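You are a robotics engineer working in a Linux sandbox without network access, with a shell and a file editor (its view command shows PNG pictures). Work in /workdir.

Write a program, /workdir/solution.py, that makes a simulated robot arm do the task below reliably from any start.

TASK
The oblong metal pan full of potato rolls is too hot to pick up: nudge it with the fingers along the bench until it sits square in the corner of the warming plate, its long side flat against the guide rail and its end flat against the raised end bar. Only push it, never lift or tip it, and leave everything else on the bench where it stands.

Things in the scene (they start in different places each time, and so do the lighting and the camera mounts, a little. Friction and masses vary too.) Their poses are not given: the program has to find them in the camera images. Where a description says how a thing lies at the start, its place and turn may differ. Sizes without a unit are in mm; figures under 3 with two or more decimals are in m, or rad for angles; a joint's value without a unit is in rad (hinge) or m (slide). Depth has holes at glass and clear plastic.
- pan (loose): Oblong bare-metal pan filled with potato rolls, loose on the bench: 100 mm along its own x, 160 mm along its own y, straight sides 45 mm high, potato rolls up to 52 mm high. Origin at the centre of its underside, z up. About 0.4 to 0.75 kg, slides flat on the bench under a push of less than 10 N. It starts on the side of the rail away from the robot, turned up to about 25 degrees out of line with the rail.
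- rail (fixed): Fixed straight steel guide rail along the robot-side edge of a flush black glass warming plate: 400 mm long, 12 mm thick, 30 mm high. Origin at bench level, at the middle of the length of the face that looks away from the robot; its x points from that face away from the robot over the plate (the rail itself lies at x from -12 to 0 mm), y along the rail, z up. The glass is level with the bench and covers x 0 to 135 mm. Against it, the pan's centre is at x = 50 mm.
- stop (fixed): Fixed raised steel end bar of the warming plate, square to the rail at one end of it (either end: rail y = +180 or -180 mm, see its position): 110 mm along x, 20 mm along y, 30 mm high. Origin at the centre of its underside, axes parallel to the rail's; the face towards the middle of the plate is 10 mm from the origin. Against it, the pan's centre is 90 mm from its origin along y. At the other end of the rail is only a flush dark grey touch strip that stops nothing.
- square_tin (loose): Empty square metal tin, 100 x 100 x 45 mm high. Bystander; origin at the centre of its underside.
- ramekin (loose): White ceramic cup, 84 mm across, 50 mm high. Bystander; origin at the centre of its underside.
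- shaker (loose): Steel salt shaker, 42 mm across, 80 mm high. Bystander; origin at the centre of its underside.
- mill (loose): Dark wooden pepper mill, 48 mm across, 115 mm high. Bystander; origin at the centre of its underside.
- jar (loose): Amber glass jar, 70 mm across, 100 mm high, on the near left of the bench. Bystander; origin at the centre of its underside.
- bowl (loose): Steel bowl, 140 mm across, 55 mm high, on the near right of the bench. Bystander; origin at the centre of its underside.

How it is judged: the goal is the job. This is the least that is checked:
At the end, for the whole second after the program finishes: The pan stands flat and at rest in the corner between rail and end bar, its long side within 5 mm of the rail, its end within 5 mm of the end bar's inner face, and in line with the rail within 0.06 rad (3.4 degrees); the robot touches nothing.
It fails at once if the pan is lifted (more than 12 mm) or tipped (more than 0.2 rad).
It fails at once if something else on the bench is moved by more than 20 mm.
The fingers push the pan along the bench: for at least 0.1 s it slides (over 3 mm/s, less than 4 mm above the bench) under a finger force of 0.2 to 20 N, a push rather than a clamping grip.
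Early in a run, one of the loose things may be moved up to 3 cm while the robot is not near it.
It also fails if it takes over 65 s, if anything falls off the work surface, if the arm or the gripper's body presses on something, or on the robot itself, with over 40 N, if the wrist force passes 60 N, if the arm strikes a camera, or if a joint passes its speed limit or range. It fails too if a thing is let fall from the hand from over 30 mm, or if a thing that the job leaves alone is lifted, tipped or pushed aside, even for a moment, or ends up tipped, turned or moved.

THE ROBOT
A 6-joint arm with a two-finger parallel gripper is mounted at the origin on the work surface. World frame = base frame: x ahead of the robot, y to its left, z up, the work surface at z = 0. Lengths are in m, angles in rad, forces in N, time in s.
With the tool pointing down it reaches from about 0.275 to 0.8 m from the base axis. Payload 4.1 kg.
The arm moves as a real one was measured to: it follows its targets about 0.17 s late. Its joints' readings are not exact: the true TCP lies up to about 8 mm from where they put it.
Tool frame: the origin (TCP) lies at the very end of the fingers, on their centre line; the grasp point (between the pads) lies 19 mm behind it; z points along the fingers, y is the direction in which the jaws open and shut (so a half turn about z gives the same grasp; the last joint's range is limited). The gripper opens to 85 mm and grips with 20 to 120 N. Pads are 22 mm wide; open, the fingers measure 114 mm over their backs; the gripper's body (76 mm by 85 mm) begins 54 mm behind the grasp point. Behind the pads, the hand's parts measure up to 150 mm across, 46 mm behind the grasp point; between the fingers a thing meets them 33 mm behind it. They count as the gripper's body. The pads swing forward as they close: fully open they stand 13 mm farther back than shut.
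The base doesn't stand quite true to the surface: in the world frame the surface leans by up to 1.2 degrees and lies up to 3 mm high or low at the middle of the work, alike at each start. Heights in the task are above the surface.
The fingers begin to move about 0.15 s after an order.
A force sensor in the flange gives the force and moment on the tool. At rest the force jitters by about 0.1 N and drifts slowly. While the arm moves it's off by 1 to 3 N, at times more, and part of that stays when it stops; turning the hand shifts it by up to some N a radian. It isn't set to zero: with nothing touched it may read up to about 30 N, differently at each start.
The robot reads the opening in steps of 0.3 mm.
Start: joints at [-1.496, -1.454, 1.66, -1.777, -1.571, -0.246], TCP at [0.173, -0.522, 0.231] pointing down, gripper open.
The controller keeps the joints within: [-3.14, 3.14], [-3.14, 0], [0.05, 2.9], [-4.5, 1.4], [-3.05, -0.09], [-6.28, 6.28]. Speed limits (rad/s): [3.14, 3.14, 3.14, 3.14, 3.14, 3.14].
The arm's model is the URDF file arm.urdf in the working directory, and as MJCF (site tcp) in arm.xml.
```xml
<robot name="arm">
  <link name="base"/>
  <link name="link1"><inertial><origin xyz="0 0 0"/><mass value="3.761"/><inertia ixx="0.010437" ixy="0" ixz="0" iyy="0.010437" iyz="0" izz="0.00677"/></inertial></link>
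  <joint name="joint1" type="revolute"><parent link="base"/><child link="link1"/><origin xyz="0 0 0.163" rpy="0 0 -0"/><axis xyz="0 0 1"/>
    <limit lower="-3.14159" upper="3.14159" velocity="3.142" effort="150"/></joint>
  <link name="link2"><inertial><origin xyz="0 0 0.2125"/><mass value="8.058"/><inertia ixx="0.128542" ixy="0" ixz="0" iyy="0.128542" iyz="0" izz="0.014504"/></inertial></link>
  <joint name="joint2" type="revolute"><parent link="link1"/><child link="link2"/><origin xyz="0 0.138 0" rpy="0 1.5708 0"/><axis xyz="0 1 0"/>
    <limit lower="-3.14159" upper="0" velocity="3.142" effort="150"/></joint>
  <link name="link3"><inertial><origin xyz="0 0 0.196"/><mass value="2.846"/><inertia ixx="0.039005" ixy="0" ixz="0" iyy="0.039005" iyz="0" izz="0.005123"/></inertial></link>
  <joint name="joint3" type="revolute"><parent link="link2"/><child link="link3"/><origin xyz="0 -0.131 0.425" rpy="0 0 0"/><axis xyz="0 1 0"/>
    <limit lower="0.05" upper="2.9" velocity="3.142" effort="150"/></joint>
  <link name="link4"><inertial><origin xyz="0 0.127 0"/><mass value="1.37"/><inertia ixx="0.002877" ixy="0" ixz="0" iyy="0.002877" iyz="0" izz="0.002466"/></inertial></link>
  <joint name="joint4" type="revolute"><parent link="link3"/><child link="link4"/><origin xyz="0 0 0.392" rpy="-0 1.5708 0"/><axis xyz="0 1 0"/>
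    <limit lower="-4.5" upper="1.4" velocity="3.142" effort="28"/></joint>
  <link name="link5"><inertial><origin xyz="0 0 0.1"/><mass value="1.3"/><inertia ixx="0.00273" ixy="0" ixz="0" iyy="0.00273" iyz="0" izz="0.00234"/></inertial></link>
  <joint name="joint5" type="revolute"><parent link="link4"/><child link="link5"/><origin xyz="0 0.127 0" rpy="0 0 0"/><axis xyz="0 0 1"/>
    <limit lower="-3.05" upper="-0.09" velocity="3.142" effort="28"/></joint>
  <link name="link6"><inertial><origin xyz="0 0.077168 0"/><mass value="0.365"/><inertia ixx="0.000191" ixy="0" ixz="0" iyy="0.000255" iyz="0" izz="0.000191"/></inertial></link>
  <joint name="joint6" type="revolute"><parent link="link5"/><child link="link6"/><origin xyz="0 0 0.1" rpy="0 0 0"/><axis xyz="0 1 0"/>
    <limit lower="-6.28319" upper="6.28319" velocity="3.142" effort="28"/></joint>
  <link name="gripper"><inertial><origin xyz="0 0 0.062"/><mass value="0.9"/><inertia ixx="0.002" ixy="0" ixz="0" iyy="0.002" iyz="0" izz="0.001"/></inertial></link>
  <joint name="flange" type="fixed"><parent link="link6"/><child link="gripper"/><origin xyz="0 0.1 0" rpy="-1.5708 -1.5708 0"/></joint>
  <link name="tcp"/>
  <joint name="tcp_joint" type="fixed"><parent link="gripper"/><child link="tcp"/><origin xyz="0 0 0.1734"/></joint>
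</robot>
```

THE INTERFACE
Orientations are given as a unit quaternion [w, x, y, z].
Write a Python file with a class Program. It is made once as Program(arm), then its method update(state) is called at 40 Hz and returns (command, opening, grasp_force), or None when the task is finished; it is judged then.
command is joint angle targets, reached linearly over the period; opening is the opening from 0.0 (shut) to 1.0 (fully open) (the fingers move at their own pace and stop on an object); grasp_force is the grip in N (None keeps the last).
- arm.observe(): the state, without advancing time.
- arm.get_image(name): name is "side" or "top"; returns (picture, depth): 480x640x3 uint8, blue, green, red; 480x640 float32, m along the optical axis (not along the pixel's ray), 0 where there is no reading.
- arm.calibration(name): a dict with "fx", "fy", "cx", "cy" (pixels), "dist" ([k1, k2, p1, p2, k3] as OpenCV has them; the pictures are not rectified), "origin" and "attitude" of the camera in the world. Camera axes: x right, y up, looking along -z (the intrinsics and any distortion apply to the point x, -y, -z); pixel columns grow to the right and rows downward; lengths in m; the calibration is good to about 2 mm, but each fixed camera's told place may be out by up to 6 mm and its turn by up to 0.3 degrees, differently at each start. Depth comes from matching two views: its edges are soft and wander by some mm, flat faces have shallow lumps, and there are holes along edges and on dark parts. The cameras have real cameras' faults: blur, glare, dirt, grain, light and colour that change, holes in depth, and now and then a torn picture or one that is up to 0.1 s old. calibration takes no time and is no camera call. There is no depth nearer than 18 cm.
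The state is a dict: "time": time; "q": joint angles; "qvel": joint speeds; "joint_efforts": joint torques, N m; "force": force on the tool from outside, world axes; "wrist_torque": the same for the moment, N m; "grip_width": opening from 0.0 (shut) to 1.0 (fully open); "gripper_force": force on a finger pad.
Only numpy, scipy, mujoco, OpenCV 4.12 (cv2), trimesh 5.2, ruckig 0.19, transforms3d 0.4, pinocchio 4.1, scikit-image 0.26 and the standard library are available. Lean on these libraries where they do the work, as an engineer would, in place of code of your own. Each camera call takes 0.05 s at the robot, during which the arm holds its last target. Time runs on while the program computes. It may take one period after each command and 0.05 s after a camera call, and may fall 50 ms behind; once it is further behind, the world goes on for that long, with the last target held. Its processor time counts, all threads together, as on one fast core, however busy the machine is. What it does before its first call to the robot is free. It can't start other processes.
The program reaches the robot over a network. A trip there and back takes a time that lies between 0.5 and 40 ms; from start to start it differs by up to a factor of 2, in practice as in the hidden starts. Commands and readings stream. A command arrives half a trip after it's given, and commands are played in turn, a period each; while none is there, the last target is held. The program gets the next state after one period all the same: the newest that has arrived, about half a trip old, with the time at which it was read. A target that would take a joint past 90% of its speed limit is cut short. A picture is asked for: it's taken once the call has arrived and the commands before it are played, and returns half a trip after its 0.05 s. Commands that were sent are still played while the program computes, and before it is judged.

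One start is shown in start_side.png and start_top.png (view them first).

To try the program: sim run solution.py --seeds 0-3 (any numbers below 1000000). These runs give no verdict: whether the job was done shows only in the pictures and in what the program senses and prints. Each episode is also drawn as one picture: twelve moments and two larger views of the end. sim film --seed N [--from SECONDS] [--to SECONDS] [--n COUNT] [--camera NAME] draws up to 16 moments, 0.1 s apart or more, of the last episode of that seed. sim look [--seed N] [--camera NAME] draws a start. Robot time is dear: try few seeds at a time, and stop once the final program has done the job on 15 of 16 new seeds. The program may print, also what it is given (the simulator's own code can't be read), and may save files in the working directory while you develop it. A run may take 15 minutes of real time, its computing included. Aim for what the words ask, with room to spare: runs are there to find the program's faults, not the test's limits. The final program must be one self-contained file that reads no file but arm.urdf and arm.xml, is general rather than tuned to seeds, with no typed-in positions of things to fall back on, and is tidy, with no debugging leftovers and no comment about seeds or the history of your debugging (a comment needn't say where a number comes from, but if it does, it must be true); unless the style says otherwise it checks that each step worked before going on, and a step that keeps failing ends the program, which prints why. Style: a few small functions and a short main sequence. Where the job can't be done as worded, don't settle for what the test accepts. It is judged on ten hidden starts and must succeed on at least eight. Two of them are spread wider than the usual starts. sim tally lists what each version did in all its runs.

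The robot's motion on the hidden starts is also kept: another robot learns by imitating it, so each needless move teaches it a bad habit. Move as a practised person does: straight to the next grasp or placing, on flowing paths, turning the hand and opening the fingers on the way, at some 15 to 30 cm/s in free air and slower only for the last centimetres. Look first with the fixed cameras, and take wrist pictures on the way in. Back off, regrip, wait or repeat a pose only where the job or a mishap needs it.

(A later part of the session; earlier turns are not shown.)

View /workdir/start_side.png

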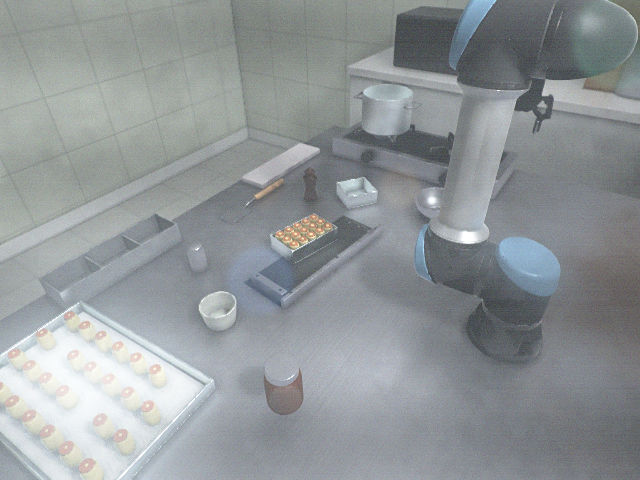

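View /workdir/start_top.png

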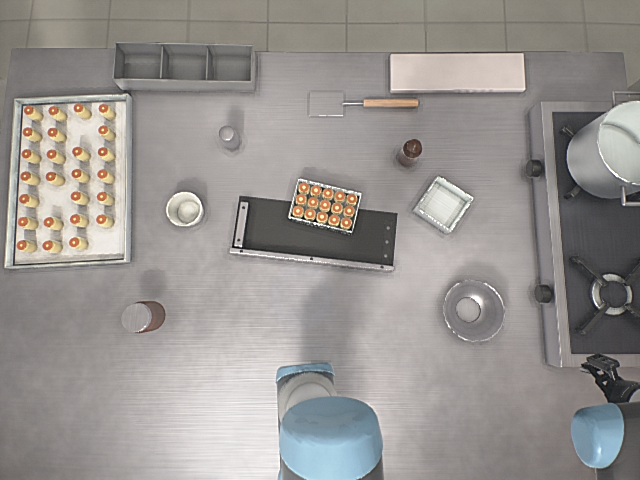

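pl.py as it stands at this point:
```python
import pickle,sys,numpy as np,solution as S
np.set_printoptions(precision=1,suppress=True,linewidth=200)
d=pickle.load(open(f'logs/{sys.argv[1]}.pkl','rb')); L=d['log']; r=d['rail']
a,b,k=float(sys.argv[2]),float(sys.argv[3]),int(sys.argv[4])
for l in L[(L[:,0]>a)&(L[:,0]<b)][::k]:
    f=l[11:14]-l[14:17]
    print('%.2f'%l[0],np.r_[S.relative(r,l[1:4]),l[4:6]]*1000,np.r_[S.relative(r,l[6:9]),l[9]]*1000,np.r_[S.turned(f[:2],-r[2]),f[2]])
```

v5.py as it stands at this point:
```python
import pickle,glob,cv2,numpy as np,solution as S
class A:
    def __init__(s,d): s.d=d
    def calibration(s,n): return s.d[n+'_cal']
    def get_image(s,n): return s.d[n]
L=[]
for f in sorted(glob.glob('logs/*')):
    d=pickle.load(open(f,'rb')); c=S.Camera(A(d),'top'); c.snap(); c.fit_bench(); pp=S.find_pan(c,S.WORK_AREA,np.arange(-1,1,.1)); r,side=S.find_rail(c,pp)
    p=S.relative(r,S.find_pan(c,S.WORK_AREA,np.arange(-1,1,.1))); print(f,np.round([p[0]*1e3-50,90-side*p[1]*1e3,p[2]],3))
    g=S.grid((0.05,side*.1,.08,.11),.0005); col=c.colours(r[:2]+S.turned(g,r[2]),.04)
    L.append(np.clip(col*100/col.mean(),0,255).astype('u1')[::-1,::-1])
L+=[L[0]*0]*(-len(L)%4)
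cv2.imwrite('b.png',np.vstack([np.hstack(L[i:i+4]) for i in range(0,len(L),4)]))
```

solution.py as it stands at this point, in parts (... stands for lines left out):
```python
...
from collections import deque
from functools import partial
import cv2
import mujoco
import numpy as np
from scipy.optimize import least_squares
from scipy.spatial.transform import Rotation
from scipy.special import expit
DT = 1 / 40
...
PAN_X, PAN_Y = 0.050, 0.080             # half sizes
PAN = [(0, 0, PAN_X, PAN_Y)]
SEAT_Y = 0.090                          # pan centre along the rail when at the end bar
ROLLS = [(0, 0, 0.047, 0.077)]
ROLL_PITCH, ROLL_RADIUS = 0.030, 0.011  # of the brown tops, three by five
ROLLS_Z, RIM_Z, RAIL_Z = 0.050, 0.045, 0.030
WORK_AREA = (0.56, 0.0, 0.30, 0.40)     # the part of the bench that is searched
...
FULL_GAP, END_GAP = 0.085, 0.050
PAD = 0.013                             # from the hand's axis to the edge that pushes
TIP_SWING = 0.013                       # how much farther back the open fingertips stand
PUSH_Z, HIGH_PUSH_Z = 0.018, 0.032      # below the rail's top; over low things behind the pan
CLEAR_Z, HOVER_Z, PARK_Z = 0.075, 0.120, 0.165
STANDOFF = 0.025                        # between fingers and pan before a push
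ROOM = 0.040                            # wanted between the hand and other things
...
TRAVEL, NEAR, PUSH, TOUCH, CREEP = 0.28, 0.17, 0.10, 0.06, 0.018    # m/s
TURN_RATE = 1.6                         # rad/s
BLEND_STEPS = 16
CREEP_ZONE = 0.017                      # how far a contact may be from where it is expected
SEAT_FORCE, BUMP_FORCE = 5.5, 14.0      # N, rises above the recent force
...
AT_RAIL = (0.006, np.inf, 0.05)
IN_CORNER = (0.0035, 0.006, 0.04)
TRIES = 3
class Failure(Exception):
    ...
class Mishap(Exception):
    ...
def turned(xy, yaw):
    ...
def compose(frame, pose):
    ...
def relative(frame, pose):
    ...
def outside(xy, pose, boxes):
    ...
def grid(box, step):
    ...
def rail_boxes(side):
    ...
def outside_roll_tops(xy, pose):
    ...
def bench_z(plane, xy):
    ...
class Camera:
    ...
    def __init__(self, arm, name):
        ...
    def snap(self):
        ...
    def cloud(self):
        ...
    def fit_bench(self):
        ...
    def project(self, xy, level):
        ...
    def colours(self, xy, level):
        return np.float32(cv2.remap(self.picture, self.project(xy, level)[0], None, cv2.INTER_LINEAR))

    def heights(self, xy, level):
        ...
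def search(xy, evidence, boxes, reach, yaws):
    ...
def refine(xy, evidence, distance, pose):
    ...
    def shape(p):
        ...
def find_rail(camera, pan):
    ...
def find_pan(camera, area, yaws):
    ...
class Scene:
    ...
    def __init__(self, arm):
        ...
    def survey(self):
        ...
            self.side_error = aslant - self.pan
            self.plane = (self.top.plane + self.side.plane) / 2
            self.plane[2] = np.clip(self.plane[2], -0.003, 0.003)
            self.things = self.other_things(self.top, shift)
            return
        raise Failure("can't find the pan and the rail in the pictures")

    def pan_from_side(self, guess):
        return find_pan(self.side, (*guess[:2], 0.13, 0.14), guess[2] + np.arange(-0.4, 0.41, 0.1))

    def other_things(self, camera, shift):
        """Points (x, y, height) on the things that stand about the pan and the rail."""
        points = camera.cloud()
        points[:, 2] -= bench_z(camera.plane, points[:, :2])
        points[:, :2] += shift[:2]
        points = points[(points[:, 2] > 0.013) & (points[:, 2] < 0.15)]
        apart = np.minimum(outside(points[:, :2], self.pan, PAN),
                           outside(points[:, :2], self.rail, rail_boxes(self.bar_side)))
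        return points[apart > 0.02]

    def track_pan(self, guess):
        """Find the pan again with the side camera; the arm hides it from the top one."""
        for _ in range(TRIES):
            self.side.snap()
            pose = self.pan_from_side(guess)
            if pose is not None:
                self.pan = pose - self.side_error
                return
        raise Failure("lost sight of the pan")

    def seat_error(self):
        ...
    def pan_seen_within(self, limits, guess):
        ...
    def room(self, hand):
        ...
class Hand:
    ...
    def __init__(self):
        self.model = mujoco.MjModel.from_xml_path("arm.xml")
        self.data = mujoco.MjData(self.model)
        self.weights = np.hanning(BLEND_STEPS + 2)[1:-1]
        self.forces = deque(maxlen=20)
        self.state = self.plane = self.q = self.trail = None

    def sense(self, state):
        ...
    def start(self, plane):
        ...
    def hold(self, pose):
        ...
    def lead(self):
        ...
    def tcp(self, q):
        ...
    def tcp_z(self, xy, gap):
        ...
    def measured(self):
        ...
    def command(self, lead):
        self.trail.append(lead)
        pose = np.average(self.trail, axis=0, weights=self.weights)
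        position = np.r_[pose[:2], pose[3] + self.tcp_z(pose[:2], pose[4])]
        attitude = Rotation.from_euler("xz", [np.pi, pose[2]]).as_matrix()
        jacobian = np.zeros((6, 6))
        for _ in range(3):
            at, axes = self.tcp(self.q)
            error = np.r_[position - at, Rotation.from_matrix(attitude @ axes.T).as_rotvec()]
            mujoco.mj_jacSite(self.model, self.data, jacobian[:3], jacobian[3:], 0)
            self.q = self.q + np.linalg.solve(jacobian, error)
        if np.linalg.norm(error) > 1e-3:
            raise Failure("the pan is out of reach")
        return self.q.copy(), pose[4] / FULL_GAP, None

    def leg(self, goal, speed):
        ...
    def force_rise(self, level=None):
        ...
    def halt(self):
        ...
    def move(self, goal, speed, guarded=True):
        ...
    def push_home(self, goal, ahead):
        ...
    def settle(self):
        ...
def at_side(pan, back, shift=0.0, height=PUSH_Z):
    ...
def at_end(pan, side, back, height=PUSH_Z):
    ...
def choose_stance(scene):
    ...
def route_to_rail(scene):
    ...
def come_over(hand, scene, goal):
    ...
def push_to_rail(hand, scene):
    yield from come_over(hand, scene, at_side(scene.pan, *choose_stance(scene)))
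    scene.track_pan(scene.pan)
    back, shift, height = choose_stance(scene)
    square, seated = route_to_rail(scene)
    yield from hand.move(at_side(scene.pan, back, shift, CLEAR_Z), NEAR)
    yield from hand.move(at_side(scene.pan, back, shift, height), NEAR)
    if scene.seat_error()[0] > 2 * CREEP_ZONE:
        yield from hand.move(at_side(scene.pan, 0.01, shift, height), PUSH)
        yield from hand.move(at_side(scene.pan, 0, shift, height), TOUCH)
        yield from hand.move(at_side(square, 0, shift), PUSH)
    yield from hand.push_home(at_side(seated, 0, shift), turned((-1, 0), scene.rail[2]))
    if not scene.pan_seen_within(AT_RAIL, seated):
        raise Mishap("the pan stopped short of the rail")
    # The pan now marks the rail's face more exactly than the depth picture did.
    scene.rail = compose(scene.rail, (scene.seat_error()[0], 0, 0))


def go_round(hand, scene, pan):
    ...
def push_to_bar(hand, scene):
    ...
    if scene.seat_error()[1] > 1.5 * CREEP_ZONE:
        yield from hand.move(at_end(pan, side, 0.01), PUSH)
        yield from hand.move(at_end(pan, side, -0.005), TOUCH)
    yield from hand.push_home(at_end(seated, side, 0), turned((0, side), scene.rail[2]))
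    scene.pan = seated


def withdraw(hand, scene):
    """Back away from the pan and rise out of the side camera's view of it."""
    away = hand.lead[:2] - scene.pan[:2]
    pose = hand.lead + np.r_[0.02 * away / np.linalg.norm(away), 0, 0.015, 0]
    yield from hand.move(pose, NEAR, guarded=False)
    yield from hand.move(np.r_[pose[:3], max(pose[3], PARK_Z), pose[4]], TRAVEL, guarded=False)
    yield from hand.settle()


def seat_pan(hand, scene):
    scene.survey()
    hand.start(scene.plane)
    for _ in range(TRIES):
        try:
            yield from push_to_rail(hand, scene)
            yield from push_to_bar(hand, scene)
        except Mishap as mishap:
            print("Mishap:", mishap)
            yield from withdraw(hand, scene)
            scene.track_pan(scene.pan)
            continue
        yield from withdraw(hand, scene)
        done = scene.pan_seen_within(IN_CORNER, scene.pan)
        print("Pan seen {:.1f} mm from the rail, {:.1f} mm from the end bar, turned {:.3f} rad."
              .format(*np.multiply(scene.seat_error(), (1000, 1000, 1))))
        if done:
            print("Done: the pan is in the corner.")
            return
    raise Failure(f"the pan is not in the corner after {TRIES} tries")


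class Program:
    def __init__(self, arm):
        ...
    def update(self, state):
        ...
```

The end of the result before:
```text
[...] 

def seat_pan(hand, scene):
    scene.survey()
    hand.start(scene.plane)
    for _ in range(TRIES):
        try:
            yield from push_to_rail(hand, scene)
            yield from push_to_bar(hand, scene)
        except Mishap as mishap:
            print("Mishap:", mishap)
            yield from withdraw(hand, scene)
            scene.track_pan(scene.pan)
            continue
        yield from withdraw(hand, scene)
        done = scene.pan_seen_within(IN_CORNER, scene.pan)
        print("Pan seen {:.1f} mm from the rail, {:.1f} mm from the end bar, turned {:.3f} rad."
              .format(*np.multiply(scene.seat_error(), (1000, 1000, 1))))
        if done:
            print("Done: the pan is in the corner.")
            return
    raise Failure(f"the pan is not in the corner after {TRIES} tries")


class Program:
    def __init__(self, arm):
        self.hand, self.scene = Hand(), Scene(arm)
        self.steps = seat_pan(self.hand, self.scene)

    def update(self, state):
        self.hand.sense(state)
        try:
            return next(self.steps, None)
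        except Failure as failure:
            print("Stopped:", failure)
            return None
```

```bash
cd /workdir; cat > f3.py <<'E'

def choose_stance(scene): return (0.018,-0.012,HIGH_PUSH_Z)
_p=Hand.push_home; _n=[]
def _ph(s,goal,ahead):
    _n.append(1)
    if len(_n)==1: goal=goal-np.r_[0.035*ahead,0,0,0]
    yield from _p(s,goal,ahead)
Hand.push_home=_ph
E
cat solution.py f3.py tail.py > dev.py; sim run dev.py --seeds 22 | grep -v drawn; sim run solution.py --seeds 100-115 | grep -v "printed"
```

```text
seed 22: ran (15.47 s, 0.17 s of it while the program computed)
  peaks (forces smoothed over 0.04 s; joint_speed as a share of its limit): {'wrist_N': 53.43, 'joint_speed': 0.43}
  printed:
    look t=3.11 was [132.5 -28.6 -65.2] err [ 82.5 118.6 -66. ]
    Mishap: the pan met nothing where it should have
    look t=6.70 was [132.5 -28.6 -66. ] err [16.  93.3  5.6]
    look t=7.27 was [66.  -3.3  5.6] err [15.9 93.2  4.2]
    look t=8.91 was [65.9 -3.2  4.2] err [ 1.3 93.  -7.2]
    look t=14.03 was [50.9 90.   0. ] err [ 0.5  1.3 -7.2]
    Pan seen 0.5 mm from the rail, 1.3 mm from the end bar, turned -0.007 rad.
    Done: the pan is in the corner.
    log 43839 side 1
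1 run
seed 100: ran (12.77 s, 0.18 s of it while the program computed)
  peaks (forces smoothed over 0.04 s; joint_speed as a share of its limit): {'wrist_N': 18.71, 'joint_speed': 0.47}
    Pan seen 0.8 mm from the rail, -0.1 mm from the end bar, turned -0.008 rad.
    Done: the pan is in the corner.
seed 101: ran (12.3 s, 0.17 s of it while the program computed)
  peaks (forces smoothed over 0.04 s; joint_speed as a share of its limit): {'wrist_N': 23.08, 'joint_speed': 0.46}
    Pan seen -0.2 mm from the rail, -0.6 mm from the end bar, turned -0.004 rad.
    Done: the pan is in the corner.
seed 102: ran (13.17 s, 0.17 s of it while the program computed)
  peaks (forces smoothed over 0.04 s; joint_speed as a share of its limit): {'wrist_N': 16.18, 'joint_speed': 0.45}
    Pan seen 0.4 mm from the rail, -1.4 mm from the end bar, turned 0.007 rad.
    Done: the pan is in the corner.
seed 103: ran (12.34 s, 0.17 s of it while the program computed)
  peaks (forces smoothed over 0.04 s; joint_speed as a share of its limit): {'wrist_N': 17.86, 'joint_speed': 0.44}
    Pan seen 0.5 mm from the rail, 0.1 mm from the end bar, turned -0.003 rad.
    Done: the pan is in the corner.
seed 104: ran (12.04 s, 0.18 s of it while the program computed)
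  peaks (forces smoothed over 0.04 s; joint_speed as a share of its limit): {'wrist_N': 20.05, 'joint_speed': 0.44}
    Pan seen 1.1 mm from the rail, -0.1 mm from the end bar, turned -0.015 rad.
    Done: the pan is in the corner.
seed 105: ran (12.08 s, 0.19 s of it while the program computed)
  peaks (forces smoothed over 0.04 s; joint_speed as a share of its limit): {'wrist_N': 18.15, 'joint_speed': 0.46}
    Pan seen -0.1 mm from the rail, -0.1 mm from the end bar, turned -0.003 rad.
    Done: the pan is in the corner.
seed 106: ran (12.41 s, 0.19 s of it while the program computed)
  peaks (forces smoothed over 0.04 s; joint_speed as a share of its limit): {'wrist_N': 17.08, 'joint_speed': 0.46}
    Pan seen 0.6 mm from the rail, -0.8 mm from the end bar, turned -0.007 rad.
    Done: the pan is in the corner.
seed 107: ran (12.25 s, 0.18 s of it while the program computed)
  peaks (forces smoothed over 0.04 s; joint_speed as a share of its limit): {'wrist_N': 19.55, 'joint_speed': 0.46}
    Pan seen 0.7 mm from the rail, -1.5 mm from the end bar, turned 0.004 rad.
    Done: the pan is in the corner.
seed 108: ran (12.5 s, 0.17 s of it while the program computed)
  peaks (forces smoothed over 0.04 s; joint_speed as a share of its limit): {'wrist_N': 18.85, 'joint_speed': 0.45}
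    Pan seen 0.6 mm from the rail, -1.2 mm from the end bar, turned 0.008 rad.
    Done: the pan is in the corner.
seed 109: ran (12.07 s, 0.17 s of it while the program computed)
  peaks (forces smoothed over 0.04 s; joint_speed as a share of its limit): {'wrist_N': 17.37, 'joint_speed': 0.44}
    Pan seen 0.9 mm from the rail, -2.1 mm from the end bar, turned -0.005 rad.
    Done: the pan is in the corner.
seed 110: ran (12.17 s, 0.17 s of it while the program computed)
  peaks (forces smoothed over 0.04 s; joint_speed as a share of its limit): {'wrist_N': 19.54, 'joint_speed': 0.46}
    Pan seen 0.6 mm from the rail, -1.3 mm from the end bar, turned -0.006 rad.
    Done: the pan is in the corner.
seed 111: ran (12.14 s, 0.19 s of it while the program computed)
  peaks (forces smoothed over 0.04 s; joint_speed as a share of its limit): {'wrist_N': 15.97, 'joint_speed': 0.44}
    Pan seen 1.0 mm from the rail, 1.3 mm from the end bar, turned -0.011 rad.
    Done: the pan is in the corner.
seed 112: ran (12.04 s, 0.17 s of it while the program computed)
  peaks (forces smoothed over 0.04 s; joint_speed as a share of its limit): {'wrist_N': 19.81, 'joint_speed': 0.47}
    Pan seen 1.2 mm from the rail, -0.8 mm from the end bar, turned -0.003 rad.
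    Done: the pan is in the corner.
seed 113: ran (12.2 s, 0.18 s of it while the program computed)
  peaks (forces smoothed over 0.04 s; joint_speed as a share of its limit): {'wrist_N': 19.0, 'joint_speed': 0.46}
    Pan seen 0.1 mm from the rail, -2.8 mm from the end bar, turned 0.005 rad.
    Done: the pan is in the corner.
seed 114: ran (11.66 s, 0.17 s of it while the program computed)
  peaks (forces smoothed over 0.04 s; joint_speed as a share of its limit): {'wrist_N': 18.26, 'joint_speed': 0.44}
    Pan seen 0.5 mm from the rail, 4.1 mm from the end bar, turned -0.008 rad.
    Done: the pan is in the corner.
seed 115: ran (11.79 s, 0.17 s of it while the program computed)
  peaks (forces smoothed over 0.04 s; joint_speed as a share of its limit): {'wrist_N': 25.4, 'joint_speed': 0.46}
    Pan seen -0.7 mm from the rail, -1.8 mm from the end bar, turned -0.013 rad.
    Done: the pan is in the corner.
seed 100 drawn, picture: /workdir/pics/film_76_100.png
seed 101 drawn, picture: /workdir/pics/film_76_101.png
seed 102 drawn, picture: /workdir/pics/film_76_102.png
seed 103 drawn, picture: /workdir/pics/film_76_103.png
seed 104 drawn, picture: /workdir/pics/film_76_104.png
seed 105 drawn, picture: /workdir/pics/film_76_105.png
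seed 106 drawn, picture: /workdir/pics/film_76_106.png
seed 107 drawn, picture: /workdir/pics/film_76_107.png
seed 108 drawn, picture: /workdir/pics/film_76_108.png
seed 109 drawn, picture: /workdir/pics/film_76_109.png
seed 110 drawn, picture: /workdir/pics/film_76_110.png
seed 111 drawn, picture: /workdir/pics/film_76_111.png
seed 112 drawn, picture: /workdir/pics/film_76_112.png
seed 113 drawn, picture: /workdir/pics/film_76_113.png
seed 114 drawn, picture: /workdir/pics/film_76_114.png
seed 115 drawn, picture: /workdir/pics/film_76_115.png
16 run
```

```bash
cd /workdir; python3 pl.py 43839 6.6 9.0 2
```

View /workdir/pics/film_76_114.png

```text
6.62 [104.9 -12.4   0.  147.1  85. ] [104.1 -12.2  -0.  165. ] [ 0.1 -1.1  1.1]
6.67 [104.8 -12.4   0.1 154.1  85. ] [104.1 -12.2  -0.  165. ] [ 0.1 -0.6  1.6]
6.79 [104.4 -12.2   0.1 162.1  85. ] [104.2 -12.2   0.  164.9] [-0.1 -0.3 -0.2]
6.84 [104.3 -12.2   0.  163.4  85. ] [104.9 -12.2   0.1 164.1] [ 0.6 -0.5 -0.5]
6.89 [104.3 -12.2   0.  164.1  85. ] [107.1 -12.3   0.4 161.8] [ 0.4 -0.1 -0.6]
6.94 [104.4 -12.2   0.  164.3  85. ] [111.1 -12.6   0.9 157.4] [ 0.2  0.2 -0.2]
6.99 [105.1 -12.2   0.1 163.9  85. ] [117.3 -13.    1.8 150.7] [-0.1  0.2  0.1]
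7.04 [106.8 -12.3   0.4 162.3  85. ] [124.9 -13.5   2.8 142.2] [-0.6 -0.1 -0. ]
7.09 [109.9 -12.6   0.8 159.2  85. ] [132.5 -14.    3.8 132.8] [-0.3 -0.2  0.7]
7.14 [114.5 -12.9   1.4 154.4  85. ] [138.7 -14.4   4.6 123.4] [-1.2 -0.1  1.8]
7.19 [120.3 -13.3   2.1 147.9  85. ] [142.8 -14.7   5.2 114.4] [-0.   0.6  1.2]
7.24 [126.6 -13.7   3.  140.2  85. ] [144.9 -14.8   5.4 105.8] [0.7 0.5 0.4]
7.36 [138.4 -14.5   4.5 120.5  85. ] [145.7 -14.8   5.5  97.6] [ 0.1  0.3 -1.8]
7.41 [141.  -14.6   4.9 114.1  85. ] [145.8 -14.9   5.4  89.7] [ 1.5 -0.1 -1.3]
7.46 [143.  -14.7   5.2 108.7  85. ] [145.7 -14.9   5.2  82.2] [ 0.8 -0.   0. ]
7.51 [144.3 -14.8   5.3 102.7  85. ] [145.7 -14.9   4.9  74.8] [-0.   0.1  1.4]
7.56 [145.  -14.9   5.3  96.   85. ] [145.7 -14.9   4.6  67.3] [-0.7  1.1  0.6]
7.61 [145.4 -14.9   5.2  88.9  85. ] [145.7 -14.9   4.4  59.5] [-0.1  0.1 -0.1]
7.66 [145.7 -14.9   5.   81.6  85. ] [145.6 -14.9   4.2  51.5] [ 0.7  0.3 -1.3]
7.71 [145.8 -14.9   4.8  74.2  85. ] [145.  -14.8   4.1  43.7] [0.6 0.9 0.3]
7.76 [145.8 -14.9   4.6  66.6  85. ] [143.8 -14.6   3.7  36.9] [-0.3  0.9  0.1]
7.81 [145.7 -14.9   4.4  58.9  85. ] [141.7 -14.2   3.2  31.4] [-0.4  0.7  0.8]
7.86 [145.2 -14.9   4.1  51.3  85. ] [138.8 -13.7   2.5  27.1] [-0.  -0.4  0.4]
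7.91 [144.3 -14.7   3.8  44.2  85. ] [135.5 -13.2   1.7  23.8] [ 1.3 -0.4 -1.2]
7.96 [142.6 -14.4   3.4  38.   85. ] [132.5 -12.7   1.   21.3] [ 0.3  0.3 -0.7]
8.01 [140.4 -14.1   2.9  32.7  85. ] [129.9 -12.4   0.5  19.6] [ 0.6 -0.7  0.5]
8.06 [137.8 -13.6   2.3  28.4  85. ] [128.1 -12.2   0.2  18.6] [-0.5  0.  -0.1]
8.11 [135.1 -13.2   1.7  25.   85. ] [126.8 -12.1   0.   18.1] [-0.8 -0.1 -0.6]
8.16 [132.6 -12.8   1.1  22.5  85. ] [125.8 -12.1   0.   18. ] [-0.2  0.2 -0.7]
8.21 [130.5 -12.5   0.7  20.8  85. ] [124.9 -12.   -0.   18. ] [ 0.5 -0.6  0.4]
8.26 [128.8 -12.3   0.4  19.7  85. ] [124. -12.  -0.  18.] [ 1.1 -0.   0.2]
8.31 [127.4 -12.2   0.2  19.   85. ] [123.1 -12.   -0.   18. ] [ 1.1 -0.5  1.1]
8.36 [126.2 -12.2   0.1  18.6  85. ] [122.2 -12.   -0.   18. ] [ 0.9 -0.4  0.1]
8.41 [125.2 -12.1   0.1  18.4  85. ] [121.2 -12.   -0.   18. ] [ 0.4 -0.3  0.1]
8.46 [124.2 -12.1   0.   18.3  85. ] [120.3 -12.   -0.   18. ] [ 0.1  0.1 -0.3]
8.51 [123.2 -12.1   0.   18.2  85. ] [119.4 -12.   -0.   18. ] [ 0.  -0.3 -0.5]
8.56 [122.3 -12.1   0.   18.2  85. ] [118.5 -12.   -0.   18. ] [-0.4 -0.2 -0.3]
8.61 [121.4 -12.1   0.   18.2  85. ] [117.6 -12.   -0.   18. ] [-0.1  0.3  0.3]
8.66 [120.5 -12.1  -0.   18.2  85. ] [116.7 -12.   -0.   18. ] [0.6 0.7 0.1]
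8.71 [119.6 -12.1   0.   18.2  85. ] [115.8 -12.   -0.   18. ] [-0.2  0.1  0.3]
8.76 [118.7 -12.1   0.   18.1  85. ] [114.9 -12.   -0.   18. ] [-0.2  0.   0.2]
8.81 [117.8 -12.1  -0.   18.1  85. ] [114. -12.  -0.  18.] [ 0.3  0.4 -0. ]
8.86 [117.  -12.    0.1  18.2  85. ] [113.1 -12.   -0.   18. ] [ 7.8  1.4 -2.4]
8.91 [116.8 -11.9   0.7  18.5  85. ] [117.9 -11.9  -0.   18.4] [14.6  2.1 -2.8]
```

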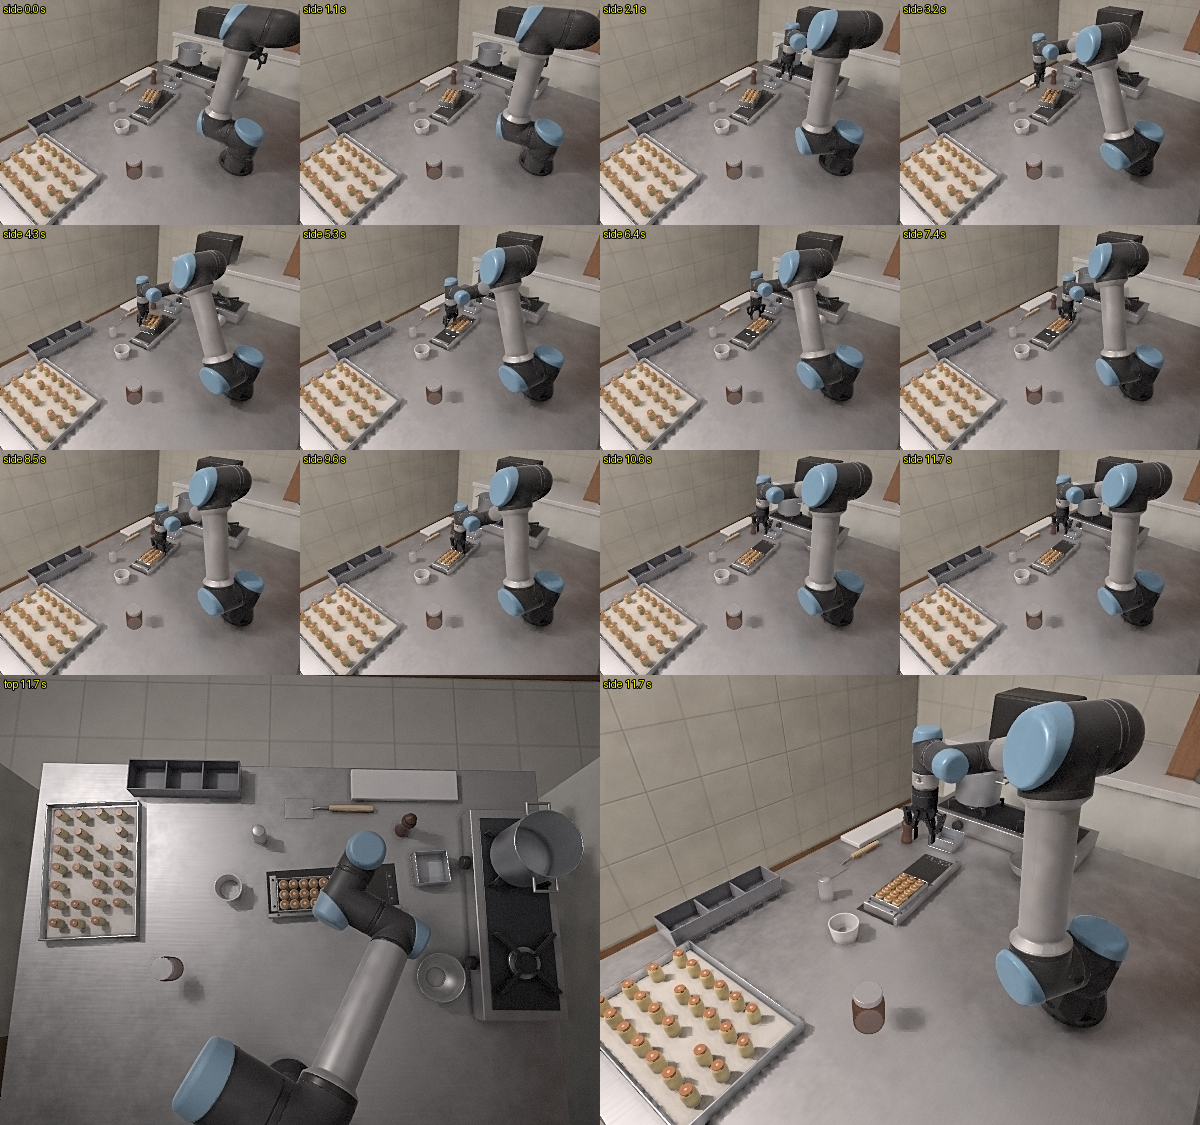

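```bash
cd /workdir; python3 - <<'E'
s=open('solution.py').read()
def rep(a,b):
    global s
    assert s.count(a)==1,a
    s=s.replace(a,b)
def between(a,b,new):
    global s
    i=s.index(a); j=s.index(b,i) if b else len(s)
    s=s[:i]+new+s[j:]
rep('''        self.trail.append(lead)
''','''        step = (lead - self.lead)[[0, 1, 3]]
        if np.linalg.norm(step) > 1e-5:
            self.heading = step[:2] / np.linalg.norm(step)
        self.trail.append(lead)
''')
rep("        self.state = self.plane = self.q = self.trail = None\n","        self.heading = np.zeros(2)      # level part of the direction last moved in\n        self.state = self.plane = self.q = self.trail = None\n")
between("def withdraw(","    yield from hand.move(pose, NEAR, guarded=False)",'''def withdraw(hand):
    """Back out the way the hand came and rise out of the side camera's view of the pan."""
    pose = hand.lead + np.r_[-0.02 * hand.heading, 0, 0.015, 0]
''')
s=s.replace("withdraw(hand, scene)","withdraw(hand)")
between("    def pan_from_side(","    def other_things",'''    def pan_from_side(self, guess, slack=0.04):
        """The pan as the side camera sees it, up to slack from a guess."""
        area = (*guess[:2], 0.09 + slack, 0.10 + slack)
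        return find_pan(self.side, area, guess[2] + np.arange(-0.5, 0.51, 0.1))

''')
rep("def track_pan(self, guess):","def track_pan(self, guess, slack=0.04):")
rep("pose = self.pan_from_side(guess)","pose = self.pan_from_side(guess, slack)")
rep('''            scene.track_pan(scene.pan)
            continue''','''            scene.track_pan(scene.pan, slack=0.15)
            continue''')
rep("        return np.float32(cv2.remap(self.picture, self.project(xy, level)[0], None, cv2.INTER_LINEAR))","        pixels, _ = self.project(xy, level)\n        return np.float32(cv2.remap(self.picture, pixels, None, cv2.INTER_LINEAR))")
open('solution.py','w').write(s)
E
rm logs/*
cat solution.py f3.py away.py tail.py > dev.py; sim run dev.py --seeds 22 | grep -v drawn
cat solution.py away.py tail.py > dev.py; sim run dev.py --seeds 114 | grep -v drawn; python3 v5.py
```

View /workdir/b.png

```text
seed 22: ran (17.57 s, 0.17 s of it while the program computed)
  peaks (forces smoothed over 0.04 s; joint_speed as a share of its limit): {'wrist_N': 18.98, 'joint_speed': 0.43}
  printed:
    look t=3.11 was [132.5 -28.6 -65.2] err [ 82.5 118.6 -66. ]
    Mishap: the pan met nothing where it should have
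    look t=6.70 was [132.5 -28.6 -66. ] err [  8.8 104.   -8.7]
    look t=7.19 was [ 58.8 -14.   -8.7] err [  8.8 104.   -9.5]
    look t=8.78 was [ 58.8 -14.   -9.5] err [  1.5 104.3  -5.4]
    look t=14.03 was [50.7 90.   0. ] err [ 0.3  1.3 -7.1]
    Pan seen 0.3 mm from the rail, 1.3 mm from the end bar, turned -0.007 rad.
    Done: the pan is in the corner.
    finished at 14.025
    log 43859 side 1
1 run
seed 114: ran (13.71 s, 0.17 s of it while the program computed)
  peaks (forces smoothed over 0.04 s; joint_speed as a share of its limit): {'wrist_N': 18.26, 'joint_speed': 0.44}
  printed:
    look t=3.11 was [125.9 -19.8 280.6] err [ 75.9 109.9 280.1]
    look t=5.29 was [125.9 -19.9 280.1] err [  3.5 103.5   3.7]
    look t=10.28 was [53.6 90.   0. ] err [ 0.5  4.1 -8.5]
    Pan seen 0.5 mm from the rail, 4.1 mm from the end bar, turned -0.008 rad.
    Done: the pan is in the corner.
    finished at 10.275
    log 49973 side 1
1 run
logs/43859.pkl [ 1.646 -0.019 -0.008]
logs/49973.pkl [ 2.897  2.67  -0.013]
```

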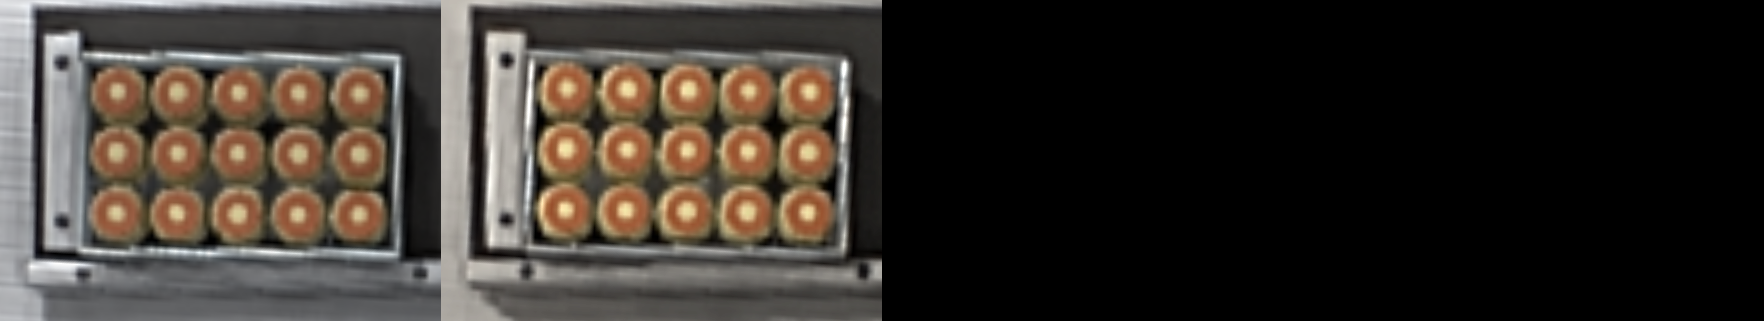

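```bash
cd /workdir; sim run solution.py --seeds 200-215 | grep -v -e "printed" -e drawn | sed 's/peaks (.*): //' | paste - - - - | cut -c1-260; python3 - <<'E'
import glob,cv2,numpy as np
L=[cv2.imread(sorted(glob.glob(f'pics/film_*_{s}.png'))[-1])[675+70:675+330,600+130:600+470] for s in range(200,216)]
cv2.imwrite('b.png',cv2.resize(np.vstack([np.hstack(L[i:i+4]) for i in range(0,16,4)]),None,fx=1.35,fy=1.35))
E
sim tally | tail -8
```

View /workdir/b.png

```text
seed 200: ran (12.62 s, 0.18 s of it while the program computed)	  {'wrist_N': 17.98, 'joint_speed': 0.44}	    Pan seen 0.9 mm from the rail, -0.1 mm from the end bar, turned -0.005 rad.	    Done: the pan is in the corner.
seed 201: ran (11.27 s, 0.17 s of it while the program computed)	  {'wrist_N': 17.85, 'joint_speed': 0.43}	    Pan seen 1.0 mm from the rail, 0.1 mm from the end bar, turned -0.006 rad.	    Done: the pan is in the corner.
seed 202: ran (12.36 s, 0.18 s of it while the program computed)	  {'wrist_N': 28.94, 'joint_speed': 0.46}	    Pan seen -0.6 mm from the rail, 0.3 mm from the end bar, turned -0.007 rad.	    Done: the pan is in the corner.
seed 203: ran (12.52 s, 0.18 s of it while the program computed)	  {'wrist_N': 18.57, 'joint_speed': 0.44}	    Pan seen 0.7 mm from the rail, -1.0 mm from the end bar, turned -0.003 rad.	    Done: the pan is in the corner.
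seed 204: ran (12.27 s, 0.17 s of it while the program computed)	  {'wrist_N': 16.58, 'joint_speed': 0.44}	    Pan seen 0.5 mm from the rail, 1.5 mm from the end bar, turned -0.007 rad.	    Done: the pan is in the corner.
seed 205: ran (12.57 s, 0.19 s of it while the program computed)	  {'wrist_N': 20.6, 'joint_speed': 0.44}	    Pan seen 0.7 mm from the rail, -2.6 mm from the end bar, turned -0.007 rad.	    Done: the pan is in the corner.
seed 206: ran (12.27 s, 0.19 s of it while the program computed)	  {'wrist_N': 21.4, 'joint_speed': 0.45}	    Pan seen -0.1 mm from the rail, -1.2 mm from the end bar, turned 0.009 rad.	    Done: the pan is in the corner.
seed 207: ran (12.2 s, 0.18 s of it while the program computed)	  {'wrist_N': 24.15, 'joint_speed': 0.46}	    Pan seen 0.4 mm from the rail, -4.8 mm from the end bar, turned 0.003 rad.	    Done: the pan is in the corner.
seed 208: ran (12.69 s, 0.17 s of it while the program computed)	  {'wrist_N': 20.16, 'joint_speed': 0.45}	    Pan seen 1.0 mm from the rail, -0.3 mm from the end bar, turned 0.006 rad.	    Done: the pan is in the corner.
seed 209: ran (12.61 s, 0.18 s of it while the program computed)	  {'wrist_N': 18.67, 'joint_speed': 0.45}	    Pan seen -0.5 mm from the rail, -1.1 mm from the end bar, turned -0.001 rad.	    Done: the pan is in the corner.
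seed 210: ran (12.73 s, 0.17 s of it while the program computed)	  {'wrist_N': 20.97, 'joint_speed': 0.45}	    Pan seen -0.3 mm from the rail, -0.9 mm from the end bar, turned -0.005 rad.	    Done: the pan is in the corner.
seed 211: ran (11.9 s, 0.17 s of it while the program computed)	  {'wrist_N': 17.17, 'joint_speed': 0.43}	    Pan seen 1.1 mm from the rail, 3.2 mm from the end bar, turned -0.007 rad.	    Done: the pan is in the corner.
seed 212: ran (12.09 s, 0.19 s of it while the program computed)	  {'wrist_N': 17.92, 'joint_speed': 0.46}	    Pan seen 0.1 mm from the rail, -3.7 mm from the end bar, turned 0.001 rad.	    Done: the pan is in the corner.
seed 213: ran (11.81 s, 0.18 s of it while the program computed)	  {'wrist_N': 19.03, 'joint_speed': 0.43}	    Pan seen 1.5 mm from the rail, -2.1 mm from the end bar, turned -0.001 rad.	    Done: the pan is in the corner.
seed 214: ran (12.79 s, 0.18 s of it while the program computed)	  {'wrist_N': 22.67, 'joint_speed': 0.46}	    Pan seen 0.4 mm from the rail, 1.4 mm from the end bar, turned -0.004 rad.	    Done: the pan is in the corner.
seed 215: ran (12.17 s, 0.17 s of it while the program computed)	  {'wrist_N': 17.3, 'joint_speed': 0.43}	    Pan seen 0.1 mm from the rail, -1.7 mm from the end bar, turned -0.012 rad.	    Done: the pan is in the corner.
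16 run			
version 4, dev.py: 12 runs, on seeds 7-18; peak wrist force 22 N, highest fall 0 mm, largest shift of a thing to be left alone 0 mm
version 5, dev.py: 3 runs, on seeds 19-21; peak wrist force 23 N, highest fall 0 mm, largest shift of a thing to be left alone 0 mm
version 6, dev.py: 4 runs, on seeds 5-6,9,18; peak wrist force 21 N, highest fall 0 mm, largest shift of a thing to be left alone 0 mm
version 7, dev.py: 1 runs, on seeds 22; peak wrist force 53 N, highest fall 10 mm, largest shift of a thing to be left alone 0 mm
version 8, solution.py: 16 runs, on seeds 100-115; peak wrist force 25 N, highest fall 0 mm, largest shift of a thing to be left alone 0 mm
version 9, dev.py: 1 runs, on seeds 22; peak wrist force 19 N, highest fall 0 mm, largest shift of a thing to be left alone 0 mm
version 10, dev.py: 1 runs, on seeds 114; peak wrist force 18 N, highest fall 0 mm, largest shift of a thing to be left alone 0 mm
version 11, solution.py as it stands: 16 runs, on seeds 200-215; peak wrist force 29 N, highest fall 0 mm, largest shift of a thing to be left alone 0 mm
```

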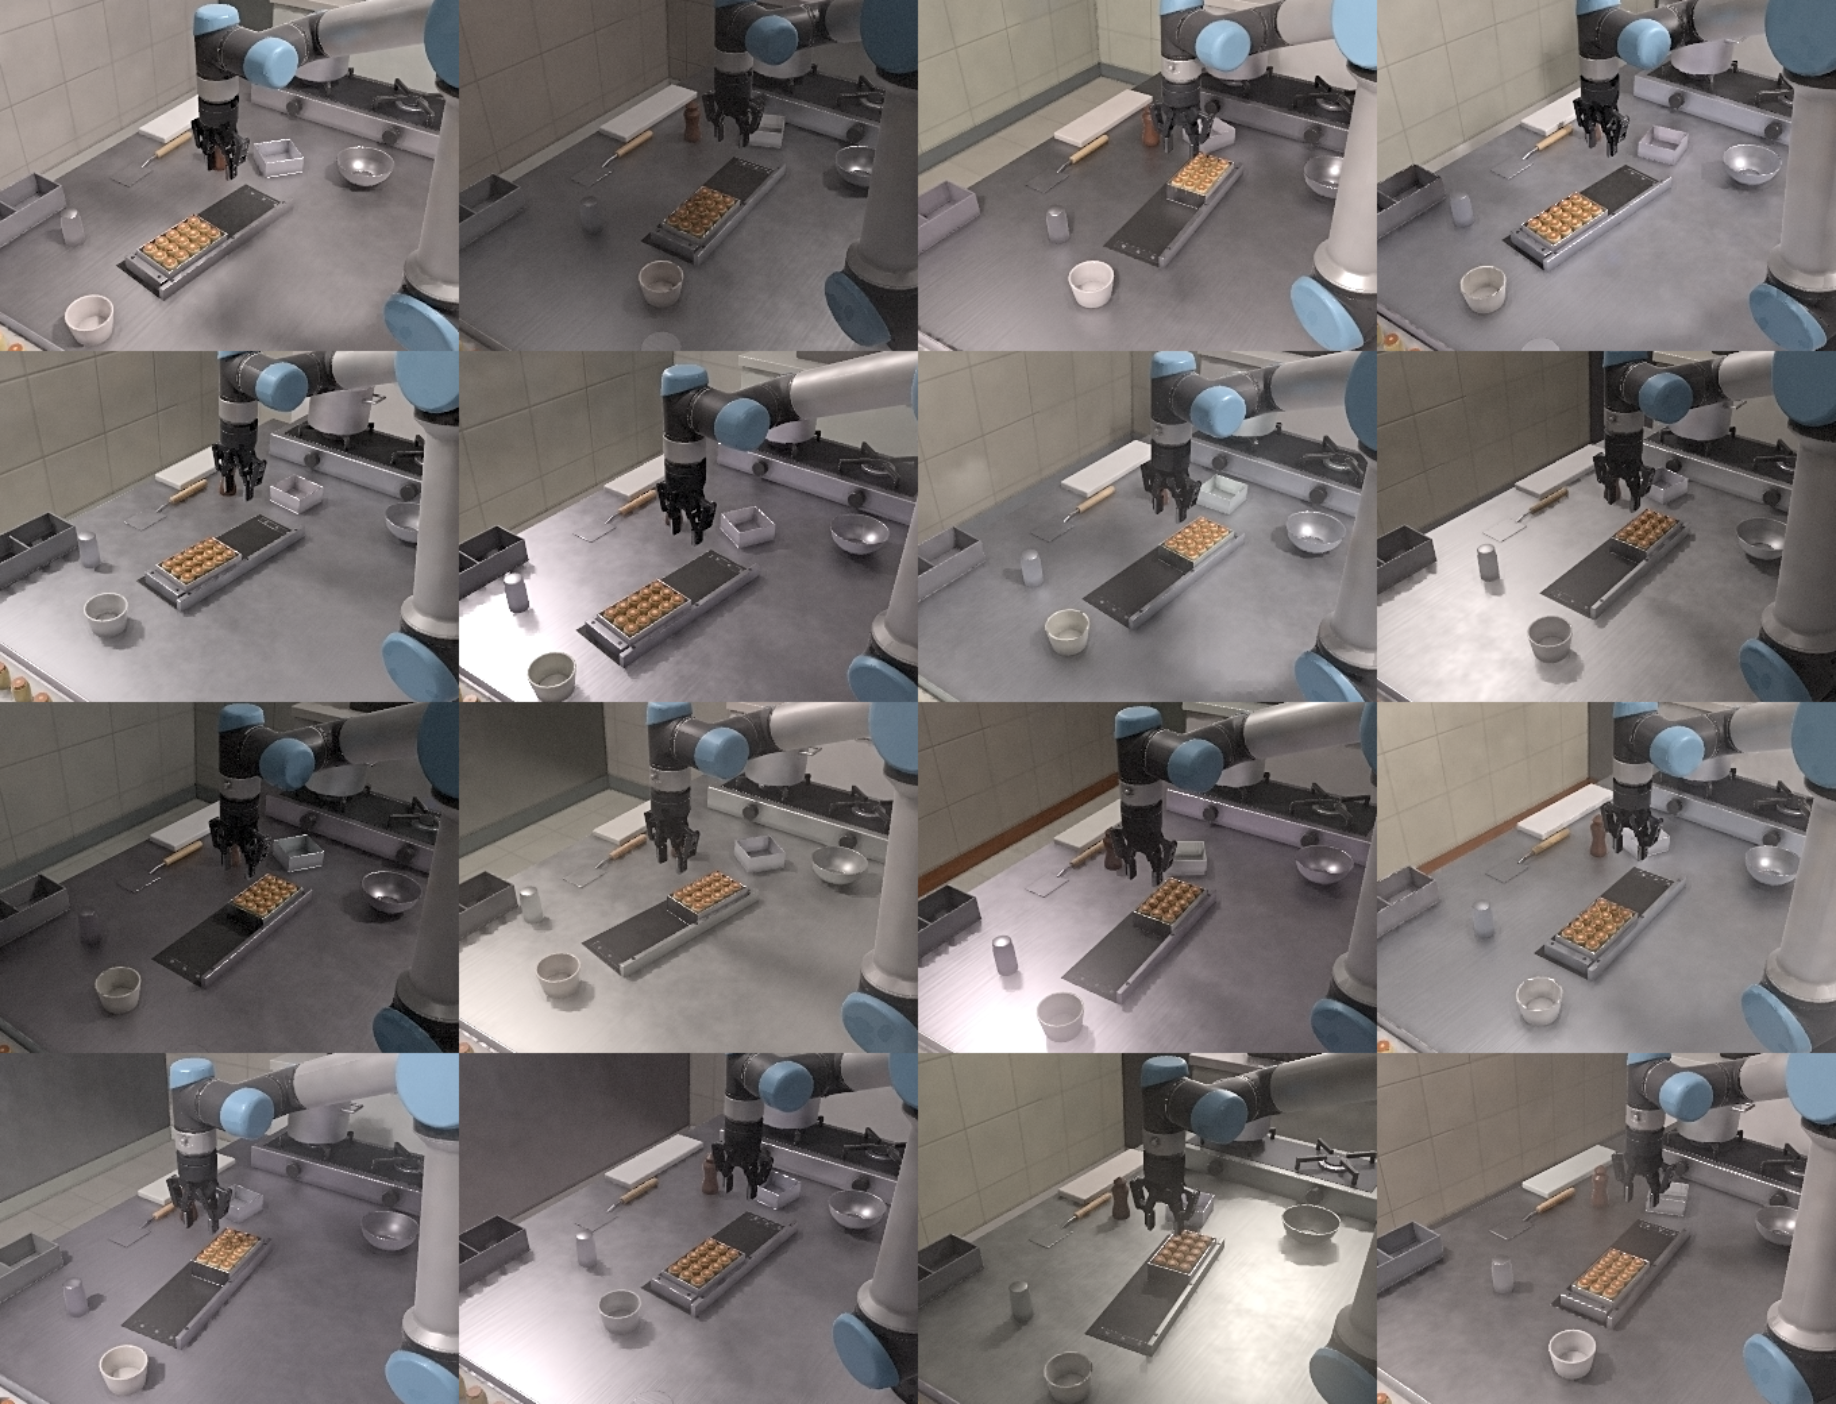

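```bash
cd /workdir; rm -rf data logs __pycache__ probe.py dev.py tail.py away.py f[123].py t.py t[23].py v.py v[2-6].py pl.py a.png b.png c.png torn.png; ls; sim tally | cut -c1-200 | head -5
```

```text
arm.urdf
arm.xml
pics
solution.py
start_side.png
start_top.png
version 1, probe.py: 32 runs, on seeds 0-31; peak wrist force 0 N, highest fall 0 mm, largest shift of a thing to be left alone 0 mm
version 2, dev.py: 2 runs, on seeds 0-1; peak wrist force 22 N, highest fall 0 mm, largest shift of a thing to be left alone 0 mm
version 3, dev.py: 6 runs, on seeds 1-6; peak wrist force 21 N, highest fall 0 mm, largest shift of a thing to be left alone 0 mm
version 4, dev.py: 12 runs, on seeds 7-18; peak wrist force 22 N, highest fall 0 mm, largest shift of a thing to be left alone 0 mm
version 5, dev.py: 3 runs, on seeds 19-21; peak wrist force 23 N, highest fall 0 mm, largest shift of a thing to be left alone 0 mm
```

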